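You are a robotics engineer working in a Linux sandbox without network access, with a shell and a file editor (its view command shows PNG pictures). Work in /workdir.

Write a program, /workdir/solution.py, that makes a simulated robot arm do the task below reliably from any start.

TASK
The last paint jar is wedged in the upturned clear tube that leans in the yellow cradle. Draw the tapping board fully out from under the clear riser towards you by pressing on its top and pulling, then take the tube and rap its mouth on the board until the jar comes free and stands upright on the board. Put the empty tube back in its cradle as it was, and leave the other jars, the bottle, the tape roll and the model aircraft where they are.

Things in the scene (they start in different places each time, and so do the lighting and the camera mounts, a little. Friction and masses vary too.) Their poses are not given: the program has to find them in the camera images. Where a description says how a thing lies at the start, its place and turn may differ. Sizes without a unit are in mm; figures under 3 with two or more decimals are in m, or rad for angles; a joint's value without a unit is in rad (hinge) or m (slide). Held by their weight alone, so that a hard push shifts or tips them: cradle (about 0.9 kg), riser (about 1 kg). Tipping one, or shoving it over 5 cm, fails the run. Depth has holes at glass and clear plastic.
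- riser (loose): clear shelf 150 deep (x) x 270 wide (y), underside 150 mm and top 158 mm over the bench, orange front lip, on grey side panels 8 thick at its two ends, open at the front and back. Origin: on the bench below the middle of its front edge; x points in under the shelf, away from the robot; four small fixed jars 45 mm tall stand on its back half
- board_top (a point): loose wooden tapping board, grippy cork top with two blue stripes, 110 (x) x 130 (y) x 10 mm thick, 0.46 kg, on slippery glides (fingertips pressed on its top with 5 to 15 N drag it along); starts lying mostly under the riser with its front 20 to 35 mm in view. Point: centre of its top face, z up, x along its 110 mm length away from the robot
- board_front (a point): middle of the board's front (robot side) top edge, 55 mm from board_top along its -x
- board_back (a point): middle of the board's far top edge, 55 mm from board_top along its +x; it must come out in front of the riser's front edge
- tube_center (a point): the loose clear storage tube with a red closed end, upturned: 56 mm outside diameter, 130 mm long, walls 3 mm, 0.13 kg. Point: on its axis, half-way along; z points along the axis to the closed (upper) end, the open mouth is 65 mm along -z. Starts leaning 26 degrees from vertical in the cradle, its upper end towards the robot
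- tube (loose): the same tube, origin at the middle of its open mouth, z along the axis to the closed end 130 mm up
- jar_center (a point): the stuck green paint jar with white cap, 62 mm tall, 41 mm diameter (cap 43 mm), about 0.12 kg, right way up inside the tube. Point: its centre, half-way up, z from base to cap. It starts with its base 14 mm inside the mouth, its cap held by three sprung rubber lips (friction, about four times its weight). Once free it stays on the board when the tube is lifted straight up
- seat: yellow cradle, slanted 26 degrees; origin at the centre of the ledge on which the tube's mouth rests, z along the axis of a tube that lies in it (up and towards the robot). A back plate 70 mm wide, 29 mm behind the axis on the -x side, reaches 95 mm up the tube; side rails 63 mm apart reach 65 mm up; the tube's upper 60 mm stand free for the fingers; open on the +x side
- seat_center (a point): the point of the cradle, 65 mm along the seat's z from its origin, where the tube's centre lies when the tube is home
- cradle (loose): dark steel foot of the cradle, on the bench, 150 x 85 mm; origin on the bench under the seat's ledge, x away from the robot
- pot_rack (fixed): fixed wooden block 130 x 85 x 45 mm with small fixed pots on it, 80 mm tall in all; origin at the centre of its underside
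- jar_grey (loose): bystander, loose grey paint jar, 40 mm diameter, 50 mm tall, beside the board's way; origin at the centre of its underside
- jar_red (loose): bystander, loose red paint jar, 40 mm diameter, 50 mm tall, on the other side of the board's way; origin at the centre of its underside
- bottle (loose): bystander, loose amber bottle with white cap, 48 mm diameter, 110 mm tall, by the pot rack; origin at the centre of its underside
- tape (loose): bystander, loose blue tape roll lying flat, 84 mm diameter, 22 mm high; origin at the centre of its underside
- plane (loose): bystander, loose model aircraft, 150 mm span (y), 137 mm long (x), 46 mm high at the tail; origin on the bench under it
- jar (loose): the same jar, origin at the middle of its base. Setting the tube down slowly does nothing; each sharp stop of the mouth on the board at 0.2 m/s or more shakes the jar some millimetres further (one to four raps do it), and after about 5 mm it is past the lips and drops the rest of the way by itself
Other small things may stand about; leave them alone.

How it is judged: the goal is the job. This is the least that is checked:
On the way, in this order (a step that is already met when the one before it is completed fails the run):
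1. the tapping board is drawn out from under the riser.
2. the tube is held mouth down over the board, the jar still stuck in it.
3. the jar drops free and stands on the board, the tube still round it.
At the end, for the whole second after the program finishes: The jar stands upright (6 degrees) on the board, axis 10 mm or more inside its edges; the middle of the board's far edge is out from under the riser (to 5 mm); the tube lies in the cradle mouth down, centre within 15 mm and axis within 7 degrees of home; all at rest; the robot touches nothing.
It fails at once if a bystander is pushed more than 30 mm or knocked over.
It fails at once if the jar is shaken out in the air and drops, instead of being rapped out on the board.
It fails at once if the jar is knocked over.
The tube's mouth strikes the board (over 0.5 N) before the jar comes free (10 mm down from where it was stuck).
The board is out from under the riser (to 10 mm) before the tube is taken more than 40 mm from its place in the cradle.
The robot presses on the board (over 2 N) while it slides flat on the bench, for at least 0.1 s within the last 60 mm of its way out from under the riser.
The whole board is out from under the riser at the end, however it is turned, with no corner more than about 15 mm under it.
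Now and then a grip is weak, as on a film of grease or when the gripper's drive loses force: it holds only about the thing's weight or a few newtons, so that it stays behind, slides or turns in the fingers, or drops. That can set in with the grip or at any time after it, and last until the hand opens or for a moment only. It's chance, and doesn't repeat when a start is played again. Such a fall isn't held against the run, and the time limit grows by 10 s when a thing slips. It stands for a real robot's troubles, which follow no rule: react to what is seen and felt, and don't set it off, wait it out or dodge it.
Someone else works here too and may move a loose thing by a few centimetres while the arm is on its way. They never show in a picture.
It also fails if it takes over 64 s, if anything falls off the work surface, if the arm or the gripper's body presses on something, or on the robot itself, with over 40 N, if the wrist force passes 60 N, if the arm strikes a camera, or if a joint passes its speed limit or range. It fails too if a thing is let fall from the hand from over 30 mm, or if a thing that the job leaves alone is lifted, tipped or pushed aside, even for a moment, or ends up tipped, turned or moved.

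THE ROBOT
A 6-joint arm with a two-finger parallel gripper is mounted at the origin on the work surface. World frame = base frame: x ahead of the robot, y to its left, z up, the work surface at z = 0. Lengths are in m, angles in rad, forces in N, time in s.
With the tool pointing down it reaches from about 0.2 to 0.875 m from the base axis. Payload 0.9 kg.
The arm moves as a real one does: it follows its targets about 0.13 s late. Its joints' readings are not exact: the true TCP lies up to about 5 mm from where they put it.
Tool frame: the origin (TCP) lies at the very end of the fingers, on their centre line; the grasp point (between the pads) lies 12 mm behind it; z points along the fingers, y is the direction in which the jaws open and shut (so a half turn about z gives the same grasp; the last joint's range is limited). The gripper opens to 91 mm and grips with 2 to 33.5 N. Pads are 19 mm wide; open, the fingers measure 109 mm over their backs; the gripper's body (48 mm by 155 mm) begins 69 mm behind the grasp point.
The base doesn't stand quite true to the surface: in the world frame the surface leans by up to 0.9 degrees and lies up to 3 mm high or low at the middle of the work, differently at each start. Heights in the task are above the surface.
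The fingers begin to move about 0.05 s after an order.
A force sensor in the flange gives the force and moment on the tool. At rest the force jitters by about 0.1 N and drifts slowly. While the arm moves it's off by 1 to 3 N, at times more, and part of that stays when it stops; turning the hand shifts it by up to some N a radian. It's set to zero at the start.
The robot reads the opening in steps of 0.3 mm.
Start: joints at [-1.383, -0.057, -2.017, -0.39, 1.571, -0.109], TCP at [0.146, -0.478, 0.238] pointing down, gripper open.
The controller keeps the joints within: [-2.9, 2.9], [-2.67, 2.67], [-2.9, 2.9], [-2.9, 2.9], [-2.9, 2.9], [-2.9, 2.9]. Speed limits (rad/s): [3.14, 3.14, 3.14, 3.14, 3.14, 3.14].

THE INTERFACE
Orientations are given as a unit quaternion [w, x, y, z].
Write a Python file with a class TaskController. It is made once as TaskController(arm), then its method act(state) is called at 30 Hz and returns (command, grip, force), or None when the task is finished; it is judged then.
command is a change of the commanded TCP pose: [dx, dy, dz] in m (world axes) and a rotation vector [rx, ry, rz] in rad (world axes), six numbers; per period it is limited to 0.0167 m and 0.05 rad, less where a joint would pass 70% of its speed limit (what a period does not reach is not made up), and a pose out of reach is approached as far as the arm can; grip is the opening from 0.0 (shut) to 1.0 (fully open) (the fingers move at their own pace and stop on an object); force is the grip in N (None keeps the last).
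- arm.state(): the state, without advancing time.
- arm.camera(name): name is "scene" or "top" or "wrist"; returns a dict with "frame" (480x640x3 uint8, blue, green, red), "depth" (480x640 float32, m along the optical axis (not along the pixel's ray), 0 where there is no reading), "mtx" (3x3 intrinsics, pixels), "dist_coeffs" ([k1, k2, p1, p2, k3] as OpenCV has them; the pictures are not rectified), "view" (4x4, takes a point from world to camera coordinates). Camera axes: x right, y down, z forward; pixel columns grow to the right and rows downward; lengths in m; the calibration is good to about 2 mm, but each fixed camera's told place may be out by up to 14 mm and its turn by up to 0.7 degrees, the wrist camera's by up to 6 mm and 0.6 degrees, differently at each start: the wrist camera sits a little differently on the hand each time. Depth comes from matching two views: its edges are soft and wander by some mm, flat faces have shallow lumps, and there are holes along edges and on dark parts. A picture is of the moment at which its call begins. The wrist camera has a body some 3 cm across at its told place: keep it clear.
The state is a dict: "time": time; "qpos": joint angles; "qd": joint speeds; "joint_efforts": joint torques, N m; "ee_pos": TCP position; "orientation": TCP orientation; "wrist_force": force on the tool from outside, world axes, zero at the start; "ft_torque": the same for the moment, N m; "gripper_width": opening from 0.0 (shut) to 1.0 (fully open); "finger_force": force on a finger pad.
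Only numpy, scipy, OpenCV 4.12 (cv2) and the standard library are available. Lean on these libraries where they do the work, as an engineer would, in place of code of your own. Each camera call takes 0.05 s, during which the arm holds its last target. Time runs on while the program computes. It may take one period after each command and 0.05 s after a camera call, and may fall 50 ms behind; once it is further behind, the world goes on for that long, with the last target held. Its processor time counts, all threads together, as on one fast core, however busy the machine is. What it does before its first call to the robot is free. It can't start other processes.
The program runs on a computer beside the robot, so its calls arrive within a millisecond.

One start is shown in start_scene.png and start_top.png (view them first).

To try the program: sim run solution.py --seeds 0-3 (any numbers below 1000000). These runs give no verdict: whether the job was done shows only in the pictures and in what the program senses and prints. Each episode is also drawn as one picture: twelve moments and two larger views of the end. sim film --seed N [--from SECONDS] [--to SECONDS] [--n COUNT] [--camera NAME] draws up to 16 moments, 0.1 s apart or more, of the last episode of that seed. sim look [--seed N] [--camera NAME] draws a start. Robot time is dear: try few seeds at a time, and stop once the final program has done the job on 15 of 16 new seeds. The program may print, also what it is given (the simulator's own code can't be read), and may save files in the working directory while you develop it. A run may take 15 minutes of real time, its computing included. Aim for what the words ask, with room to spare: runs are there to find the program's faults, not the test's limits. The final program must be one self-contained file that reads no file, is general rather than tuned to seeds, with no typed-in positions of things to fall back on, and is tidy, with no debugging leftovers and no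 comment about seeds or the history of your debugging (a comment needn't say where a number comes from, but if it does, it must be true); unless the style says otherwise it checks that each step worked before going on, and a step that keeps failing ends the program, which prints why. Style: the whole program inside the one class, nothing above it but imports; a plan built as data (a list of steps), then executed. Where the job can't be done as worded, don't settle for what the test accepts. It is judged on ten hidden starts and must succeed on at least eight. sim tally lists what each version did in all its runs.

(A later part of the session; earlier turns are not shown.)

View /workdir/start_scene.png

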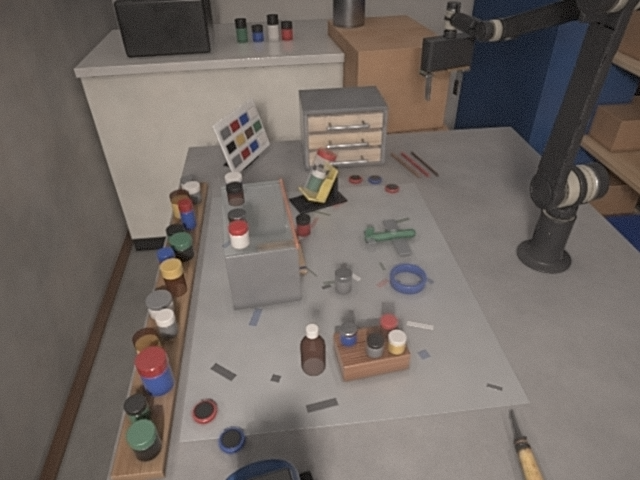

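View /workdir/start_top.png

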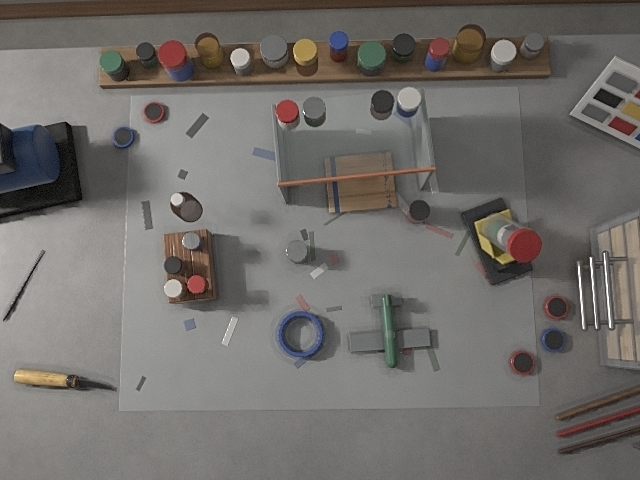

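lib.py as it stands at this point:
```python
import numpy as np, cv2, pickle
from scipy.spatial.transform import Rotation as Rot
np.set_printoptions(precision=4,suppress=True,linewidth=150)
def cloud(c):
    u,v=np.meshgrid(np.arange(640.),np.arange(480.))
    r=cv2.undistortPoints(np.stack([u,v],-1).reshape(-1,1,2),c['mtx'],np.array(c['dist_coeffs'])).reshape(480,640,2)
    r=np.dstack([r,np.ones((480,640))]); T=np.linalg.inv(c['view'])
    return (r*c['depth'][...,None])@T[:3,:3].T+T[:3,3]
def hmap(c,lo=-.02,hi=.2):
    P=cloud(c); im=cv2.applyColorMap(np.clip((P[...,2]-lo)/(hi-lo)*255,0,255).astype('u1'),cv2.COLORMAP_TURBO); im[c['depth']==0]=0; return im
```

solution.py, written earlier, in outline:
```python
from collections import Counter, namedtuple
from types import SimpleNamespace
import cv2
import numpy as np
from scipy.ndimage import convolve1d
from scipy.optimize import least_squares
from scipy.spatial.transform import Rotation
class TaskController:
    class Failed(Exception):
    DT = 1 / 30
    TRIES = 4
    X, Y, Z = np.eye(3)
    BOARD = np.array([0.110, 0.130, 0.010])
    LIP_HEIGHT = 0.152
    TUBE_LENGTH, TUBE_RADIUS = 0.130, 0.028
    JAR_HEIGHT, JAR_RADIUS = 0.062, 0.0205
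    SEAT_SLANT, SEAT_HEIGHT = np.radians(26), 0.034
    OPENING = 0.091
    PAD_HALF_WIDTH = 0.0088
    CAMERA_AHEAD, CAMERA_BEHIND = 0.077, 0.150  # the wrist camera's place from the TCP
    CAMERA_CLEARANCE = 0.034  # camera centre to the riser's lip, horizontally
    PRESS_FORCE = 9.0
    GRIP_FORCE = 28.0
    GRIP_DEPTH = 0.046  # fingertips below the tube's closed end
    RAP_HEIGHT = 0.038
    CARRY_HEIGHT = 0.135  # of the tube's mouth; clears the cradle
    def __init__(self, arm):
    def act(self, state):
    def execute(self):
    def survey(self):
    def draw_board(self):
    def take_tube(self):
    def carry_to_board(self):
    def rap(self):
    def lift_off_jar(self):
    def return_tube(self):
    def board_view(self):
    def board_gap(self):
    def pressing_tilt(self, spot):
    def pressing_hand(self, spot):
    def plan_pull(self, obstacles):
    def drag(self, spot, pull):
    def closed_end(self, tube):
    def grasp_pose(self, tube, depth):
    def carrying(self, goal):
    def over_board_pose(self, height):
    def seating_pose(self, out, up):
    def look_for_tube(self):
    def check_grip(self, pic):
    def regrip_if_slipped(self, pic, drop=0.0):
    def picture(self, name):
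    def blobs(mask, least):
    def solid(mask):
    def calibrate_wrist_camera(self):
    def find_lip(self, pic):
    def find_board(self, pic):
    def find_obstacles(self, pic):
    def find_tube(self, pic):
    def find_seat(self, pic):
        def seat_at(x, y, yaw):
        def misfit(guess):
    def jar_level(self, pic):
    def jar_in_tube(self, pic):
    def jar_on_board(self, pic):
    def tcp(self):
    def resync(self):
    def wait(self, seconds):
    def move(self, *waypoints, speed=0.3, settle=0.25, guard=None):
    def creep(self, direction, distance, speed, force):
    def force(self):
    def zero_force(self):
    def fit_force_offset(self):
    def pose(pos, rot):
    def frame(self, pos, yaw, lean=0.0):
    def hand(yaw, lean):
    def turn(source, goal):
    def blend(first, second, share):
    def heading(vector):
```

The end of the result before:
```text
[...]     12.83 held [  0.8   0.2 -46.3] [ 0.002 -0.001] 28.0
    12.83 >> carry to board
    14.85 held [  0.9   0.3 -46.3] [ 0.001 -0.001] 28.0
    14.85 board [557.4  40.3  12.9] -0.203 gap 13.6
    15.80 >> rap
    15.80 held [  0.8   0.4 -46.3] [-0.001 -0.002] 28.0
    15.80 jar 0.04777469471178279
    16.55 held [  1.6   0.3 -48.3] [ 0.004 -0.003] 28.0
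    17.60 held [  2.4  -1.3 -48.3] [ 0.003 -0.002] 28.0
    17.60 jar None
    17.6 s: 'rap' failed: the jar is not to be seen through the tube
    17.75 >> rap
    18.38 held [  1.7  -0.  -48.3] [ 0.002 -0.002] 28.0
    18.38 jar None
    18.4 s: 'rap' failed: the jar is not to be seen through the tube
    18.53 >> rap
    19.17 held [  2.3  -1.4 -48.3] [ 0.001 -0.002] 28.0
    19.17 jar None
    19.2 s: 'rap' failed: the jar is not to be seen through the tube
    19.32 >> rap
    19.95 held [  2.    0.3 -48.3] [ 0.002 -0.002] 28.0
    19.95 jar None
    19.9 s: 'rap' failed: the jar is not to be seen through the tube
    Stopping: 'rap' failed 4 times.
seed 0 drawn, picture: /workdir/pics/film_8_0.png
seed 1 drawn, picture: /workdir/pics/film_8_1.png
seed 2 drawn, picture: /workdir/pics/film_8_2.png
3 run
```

```bash
cd /workdir; python3 -c "
from lib import *
import glob
log=pickle.load(open('d/66095/log.pk','rb'))
for l in log[::2]:
  if 11.3<l['time']<16.3: print(round(l['time'],2),(l['ee_pos']*1000).round(1),l['F'].round(1),round(l['gripper_width']*91,1),round(l['finger_force'],1))
fs=[f for f in sorted(glob.glob('d/66095/*wrist*')) if 11<float(f[8:13])<17]+[f for f in sorted(glob.glob('d/68988/*wrist*')) if 15.5<float(f[8:13])<18.5]
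print(fs)
ims=[pickle.load(open(f,'rb'))['frame'] for f in fs]; ims+= [ims[0]*0]*3
cv2.imwrite('m.png',np.vstack([np.hstack(ims[i:i+3]) for i in (0,3,6)]))
"
```

View /workdir/m.png

```text
11.35 [ 449.5 -335.   113.5] [-1.2  0.3 -0.8] 91.0 0.0
11.42 [ 449.6 -335.   113.5] [-1.2 -0.1 -0.8] 91.0 0.0
11.48 [ 449.6 -335.   113.5] [-1.1  0.4 -1. ] 91.0 0.0
11.55 [ 449.6 -335.   113.5] [-0.8  0.6 -0.7] 87.6 0.0
11.62 [ 449.6 -335.   113.5] [-1.2  0.4 -0.9] 79.5 0.0
11.68 [ 449.6 -334.9  113.4] [-0.9  0.5 -0.5] 70.0 0.0
11.75 [ 449.6 -334.9  113.4] [-0.9  0.1 -0.6] 60.2 0.0
11.82 [ 449.7 -334.8  113.4] [-1.4  1.4 -0.3] 56.2 28.0
11.88 [ 449.7 -334.8  113.4] [-1.7  1.4 -0. ] 56.2 28.0
11.95 [ 449.7 -334.8  113.4] [-1.4  1.3 -0.3] 56.2 28.0
12.07 [ 449.7 -334.9  113.4] [ 0.1 -0.2 -0. ] 56.8 3.3
12.13 [ 449.7 -334.9  113.4] [-0.3  0.1 -0.3] 56.8 3.2
12.2 [ 449.7 -334.9  113.4] [0.1 0.  0.3] 56.8 3.2
12.27 [ 449.4 -334.6  113.7] [-0.7  0.1 -1. ] 56.8 3.2
12.33 [ 449.2 -334.4  116.3] [0.  0.6 0.1] 56.8 3.2
12.4 [ 449.3 -334.5  121.2] [-0.9  0.7 -1.5] 56.8 3.2
12.47 [ 449.5 -334.7  127.1] [-0.   1.4 -0.1] 56.8 3.2
12.53 [ 449.7 -334.8  132.3] [0.2 1.8 0.1] 56.8 3.2
12.6 [ 450.1 -335.2  136.3] [1.4 0.4 0.8] 56.2 3.2
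12.67 [ 450.7 -334.8  138.5] [ 1.2 -0.6  0.2] 55.1 3.2
12.73 [ 450.5 -335.   139. ] [ 1.2 -0.4  0.2] 55.1 3.2
12.8 [ 450.4 -334.9  139.1] [1.8 0.  0.4] 55.1 3.2
12.87 [ 450.4 -334.9  139.1] [ 1.7 -0.5  0.5] 55.1 3.2
12.98 [ 450.3 -334.9  139. ] [-0.2 -0.2  0.2] 55.1 3.2
13.05 [ 450.4 -334.9  139. ] [-0.4 -0.   0.2] 55.1 3.2
13.12 [ 450.9 -335.   138.1] [-0.6  0.2  0.8] 55.1 3.2
13.18 [ 450.9 -335.   135.7] [-0.1  0.4  1.2] 55.8 3.2
13.25 [ 450.6 -335.1  132.7] [-1.1  0.3  0.4] 56.5 2.9
13.32 [ 448.8 -335.8  128.5] [-1.9 -0.1  0.1] 56.8 3.1
13.38 [ 448.5 -335.5  125.2] [-1.9 -0.1 -0.4] 56.8 3.2
13.45 [ 448.6 -335.5  122.5] [-2.7  0.9  0.8] 56.8 3.2
13.52 [ 448.6 -335.6  119.9] [-2.5  1.   0.4] 56.8 3.2
13.58 [ 448.7 -335.6  117.3] [-1.6 -0.3  0. ] 56.8 3.2
13.65 [ 448.8 -335.6  114.7] [-2.3 -0.6 -0.7] 56.8 3.2
13.72 [ 448.8 -335.7  112.1] [-1.9  0.2 -0.4] 56.8 3.2
13.78 [ 448.9 -335.7  109.5] [-1.7  0.2  0.4] 56.8 3.2
13.85 [ 448.9 -335.7  106.8] [-2.3  0.2  0.7] 56.8 3.2
13.92 [ 448.9 -335.7  104.2] [-2.8 -0.4 -0. ] 56.8 3.2
13.98 [ 448.9 -335.7  101.5] [-2.7  0.   1.2] 56.8 3.2
14.05 [ 449.  -335.7   99. ] [-2.5  0.   0. ] 56.8 3.2
14.12 [ 448.9 -335.5   96. ] [-2.5 -0.4  0. ] 56.2 3.2
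14.18 [ 448.9 -335.3   93.3] [-2.7 -0.5  0.3] 55.8 3.2
14.25 [ 449.  -335.3   90.7] [-2.7 -0.6 -0. ] 55.5 3.2
14.32 [ 448.8 -334.8   87.4] [-3.9  0.5 -0.7] 53.1 3.2
14.38 [ 448.8 -334.6   84.7] [-5.2  0.8  1.9] 49.4 27.3
14.45 [ 449.3 -334.8   83.1] [-5.   0.8  2.3] 49.1 26.8
14.52 [ 450.  -335.    81.9] [-4.   0.3  6.3] 49.7 3.4
14.58 [ 450.6 -335.2   80.7] [-2.1  0.8  2.3] 56.2 1.5
14.65 [ 451.1 -334.7   80.4] [-4.8  1.7  5.3] 58.2 28.6
14.72 [ 451.2 -334.8   80.4] [-4.9  1.2  5.9] 58.2 28.4
14.78 [ 451.2 -334.8   80.4] [-5.5  1.8  5.9] 58.2 28.5
14.85 [ 451.2 -334.8   80.4] [-5.4  1.5  6. ] 58.2 28.5
14.97 [ 451.2 -334.8   80.4] [-5.5  1.7  6. ] 58.2 28.5
15.03 [ 451.2 -334.8   80.4] [ 0.2 -0.1  0.2] 58.2 28.5
15.1 [ 451.2 -334.8   80.4] [0.3 0.2 0.1] 58.2 28.5
15.17 [ 451.  -334.7   80.5] [ 6.3 -3.8 -6.2] 58.2 27.2
15.23 [ 448.8 -333.2   80.6] [  6.2  -3.  -17. ] 58.2 26.0
15.3 [ 445.5 -330.3   84.5] [  2.8  -1.  -20.8] 58.2 29.2
15.37 [ 443.6 -328.7   97. ] [  3.2  -1.6 -21.5] 58.2 27.2
15.43 [ 443.8 -328.5  116.7] [  3.8  -1.9 -20.1] 58.2 27.2
15.5 [ 444.5 -328.5  139.3] [  5.1  -2.5 -17.2] 58.2 26.9
15.57 [ 443.1 -327.7  161.8] [  6.9  -2.8 -16.7] 58.2 26.5
15.63 [ 437.1 -326.   181.2] [  6.7  -2.3 -16.8] 58.2 26.9
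15.7 [ 427.1 -323.6  196.4] [  4.6  -1.8 -14.4] 58.2 26.9
15.77 [ 415.9 -320.4  205.3] [  3.1  -1.4 -15.8] 58.2 27.5
15.83 [ 407.1 -318.1  208.8] [  2.4  -0.5 -16.5] 58.2 27.7
15.9 [ 402.4 -317.1  210.4] [  2.2  -0.9 -18.8] 58.2 28.0
15.97 [ 401.9 -316.7  212.9] [  4.   -0.8 -18.3] 58.2 27.3
16.03 [ 402.2 -316.4  214.8] [  4.1  -1.7 -17.3] 58.2 27.2
16.1 [ 402.5 -316.   215.7] [  4.4  -0.8 -18.2] 58.2 27.3
16.22 [ 402.8 -317.1  218. ] [-0.1 -0.8  0.6] 58.2 27.3
16.28 [ 403.  -317.9  219.4] [-0.3 -0.6  0.1] 58.2 27.2
['d/66095/11.98_wrist.pkl', 'd/66095/12.90_wrist.pkl', 'd/66095/14.85_wrist.pkl', 'd/66095/16.13_wrist.pkl', 'd/68988/15.80_wrist.pkl', 'd/68988/16.55_wrist.pkl', 'd/68988/17.60_wrist.pkl', 'd/68988/18.38_wrist.pkl']
```

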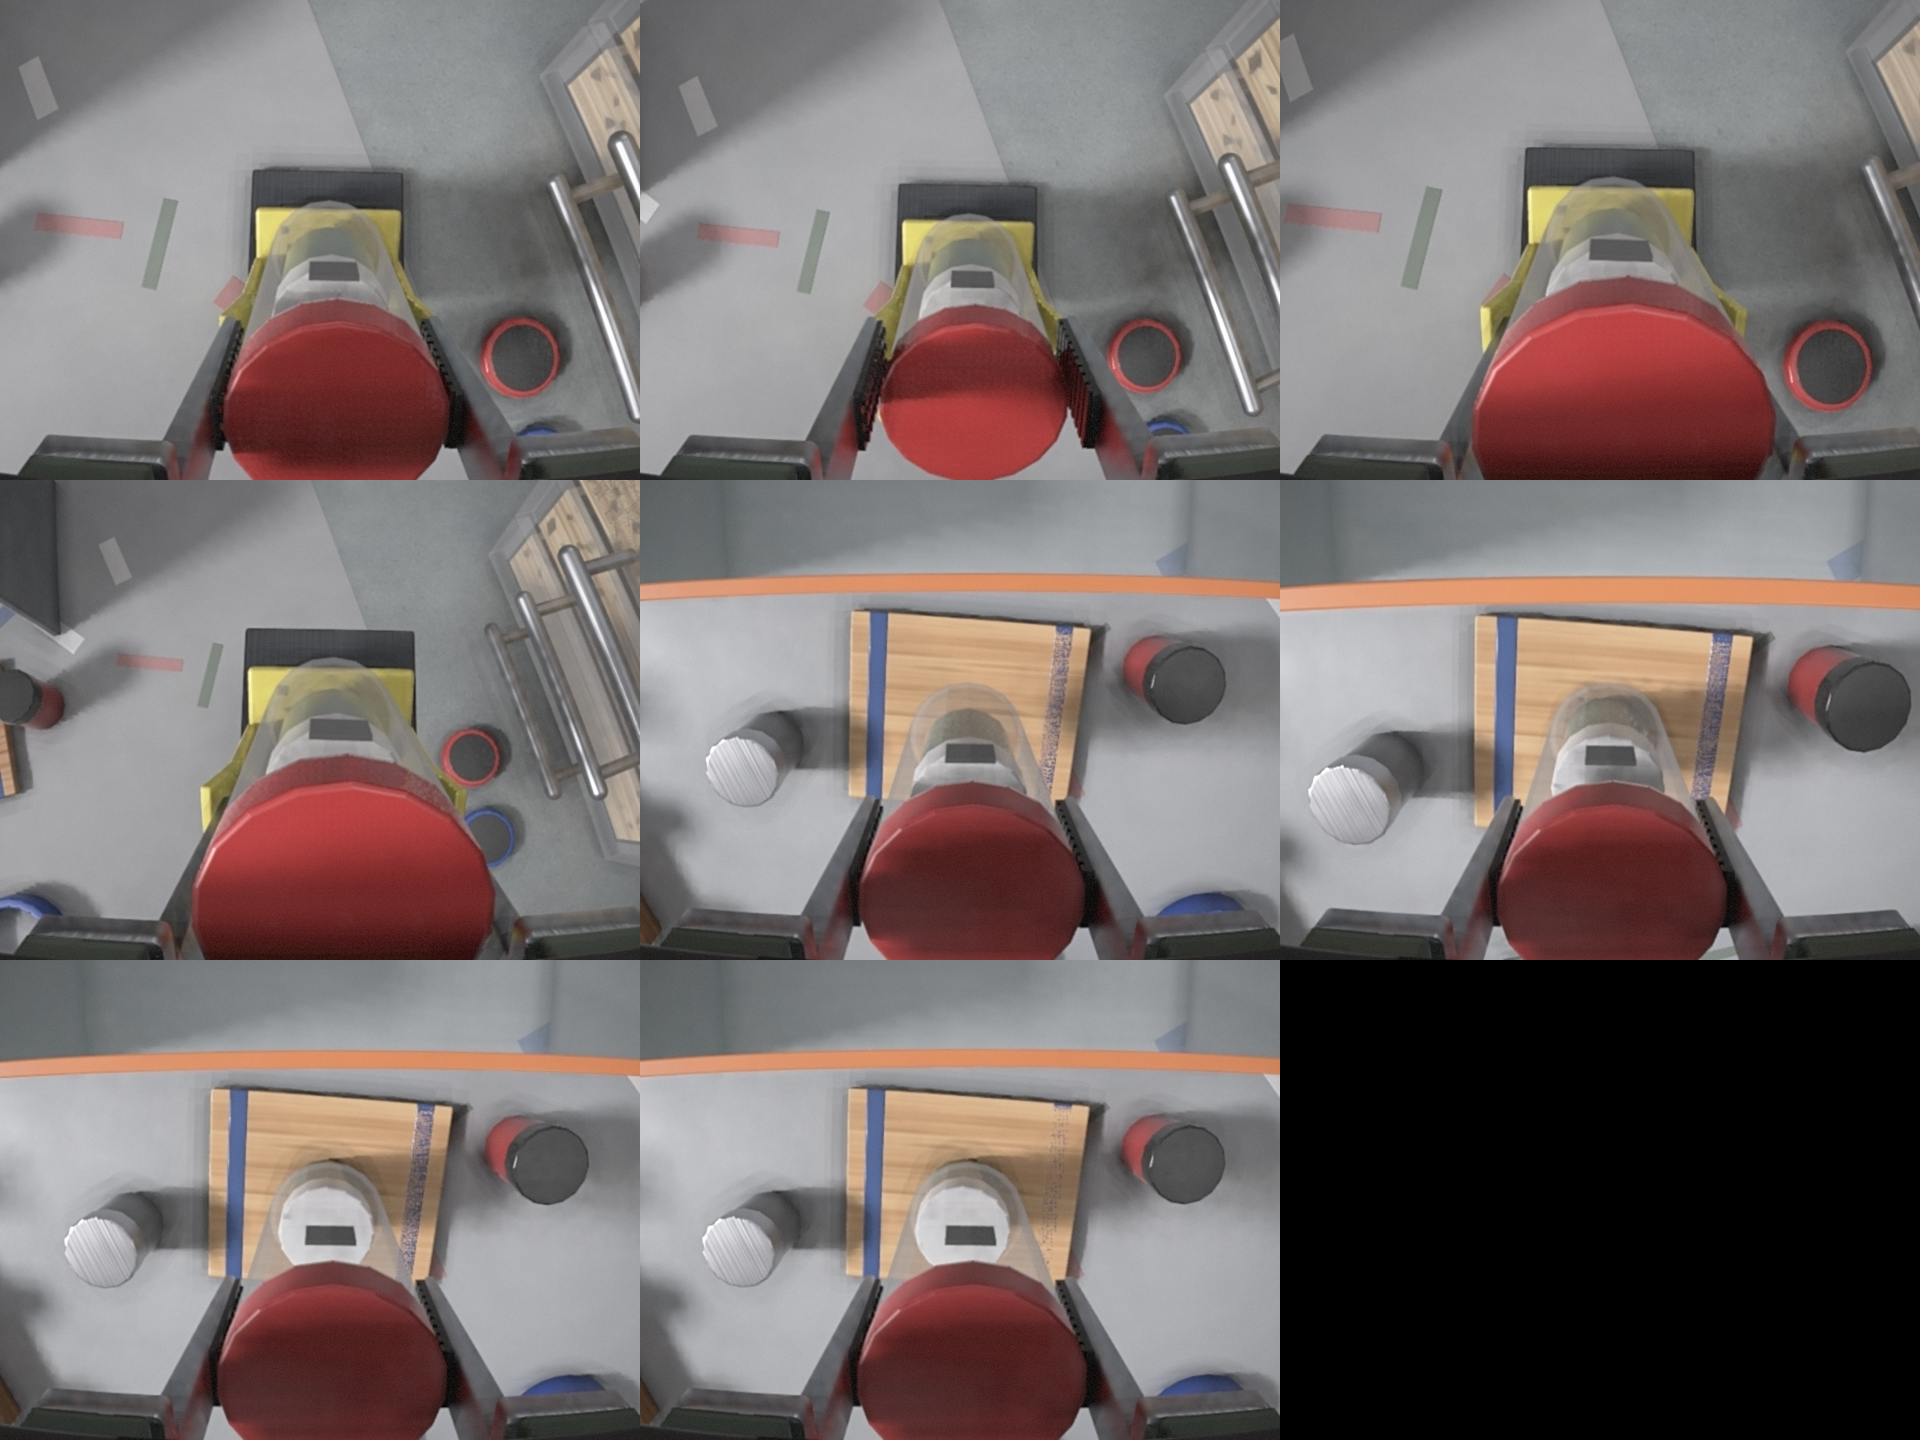

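```bash
cd /workdir; cat > off.py <<'E'
from lib import *
import solution,glob
class A:
    def camera(s,n): return s.c
a=A(); T=solution.TaskController(a)
def pic(f):
    a.c=pickle.load(open(f,'rb')) if isinstance(f,str) else f; T.state=a.c['st']; T.mount_error=a.c.get('me',np.array([-.0018,-.0039,0])); return T.picture(f.split('_')[-1][:-4] if isinstance(f,str) else 'wrist')
E
python3 -c "
from off import *
log,p=pickle.load(open('d/x2b.pkl','rb'))
for f in ['d/68988/15.80_wrist.pkl','d/68988/17.60_wrist.pkl','d/46346/15.60_wrist.pkl','d/46346/17.40_wrist.pkl']+[p[n+'wrist'] for n in ('u1','u2','u3')]:
    P=pic(f); T.tube=T.find_tube(P); c=a.c
    lv=np.arange(-.07,.085,.005); eye=P.camera[:3,3]-T.tube.pos; fa=eye-(eye@T.tube.z)*T.tube.z; fa/=np.linalg.norm(fa); sd=np.cross(T.tube.z,fa)
    an=np.linspace(-.6,.6,13)
    X=T.tube.pos+lv[:,None,None]*T.tube.z+.021*(np.cos(an)[:,None]*fa+np.sin(an)[:,None]*sd)
    Xc=(X.reshape(-1,3)-P.camera[:3,3])@P.camera[:3,:3]
    uv=cv2.projectPoints(Xc,np.zeros(3),np.zeros(3),c['mtx'],np.array(c['dist_coeffs']))[0].reshape(len(lv),-1,2).astype('f4')
    col=cv2.remap(c['frame'],uv,None,cv2.INTER_LINEAR).mean(1)
    if f==('d/68988/15.80_wrist.pkl'): print('L',*[f'{x*1000:4.0f}' for x in lv])
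    print('B',*[f'{x:4.0f}' for x in col[:,0]]); print('W',*[f'{x:4.0f}' for x in 100*(col[:,2]-col[:,0])/col[:,2]]);print()
"
```

```text
L  -70  -65  -60  -55  -50  -45  -40  -35  -30  -25  -20  -15  -10   -5    0    5   10   15   20   25   30   35   40   45   50   55   60   65   70   75   80   85
B  137  135  133  133  135  134  134  135  136  135  137  131  124  124  125  125  127  127  126  117  108  110  109  107  107  106  106  142  111  108  116  135
W   36   36   37   37   36   36   36   35   31   27   23   24   27   28   28   28   28   28   27   23   18   15   14   13   13   12   11    6    3    2    1    0

B  124  120  118  117  113  105   98   87   88  100  120  122  114  109  109  111  129  143  142  157  196  201  201  200  199  197  198  198  186  128  130  135
W   36   36   36   36   36   36   36   35   30   20   12   11   13   15   15   15   12   10    8    4    1    0    0    0   -0   -0   -0   -0   -0   -1   -0   -0

B  118  116  117  119  120  118  118  124  138  149  153  148  142  141  142  141  140  143  143  141  142  143  142  142  142  142  155  148  129  133  134  136
W   35   35   35   35   34   34   33   29   22   17   15   15   17   17   17   17   17   16   14    8    5    4    4    3    2    2    2    3    1    1    0    1

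B  112  108  104  102  103  106  111  122  141  150  150  144  143  143  142  163  179  180  184  187  179  179  178  177  177  177  178  172  144  145  145  155
W   34   34   34   34   33   31   25   16    8    4    4    5    5    5    5    5    5    4    3    1    1    1    1    1    1    1    1    0   -0   -0    0    0

B  122  124  128  129  129  125  124  132  146  152  151  144  144  144  143  145  143  142  142  141  141  145  145  144  143  143  159  162  129  128  128  130
W   35   35   34   34   33   33   31   25   19   16   16   17   18   18   18   18   18   17   17   15   10    6    5    5    5    4    4    3    2    1    0    0

B  113  115  117  119  118  114  110  117  136  145  146  137  136  139  141  141  141  141  156  180  181  186  182  175  174  175  174  172  143  140  141  149
W   35   34   34   33   33   32   30   25   17   12    9    7    6    5    5    5    5    5    5    5    4    3    1    1    1    1    1    1    0    0    0    0

B  111  112  112  112  110  107  105  111  132  147  150  145  143  142  144  164  181  183  185  185  178  179  178  177  176  176  176  175  151  142  143  146
W   34   34   34   33   32   31   28   21   11    5    5    5    5    6    6    5    5    4    3    2    1    1    1    1    1    1    1    1    0    0   -0    0
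```

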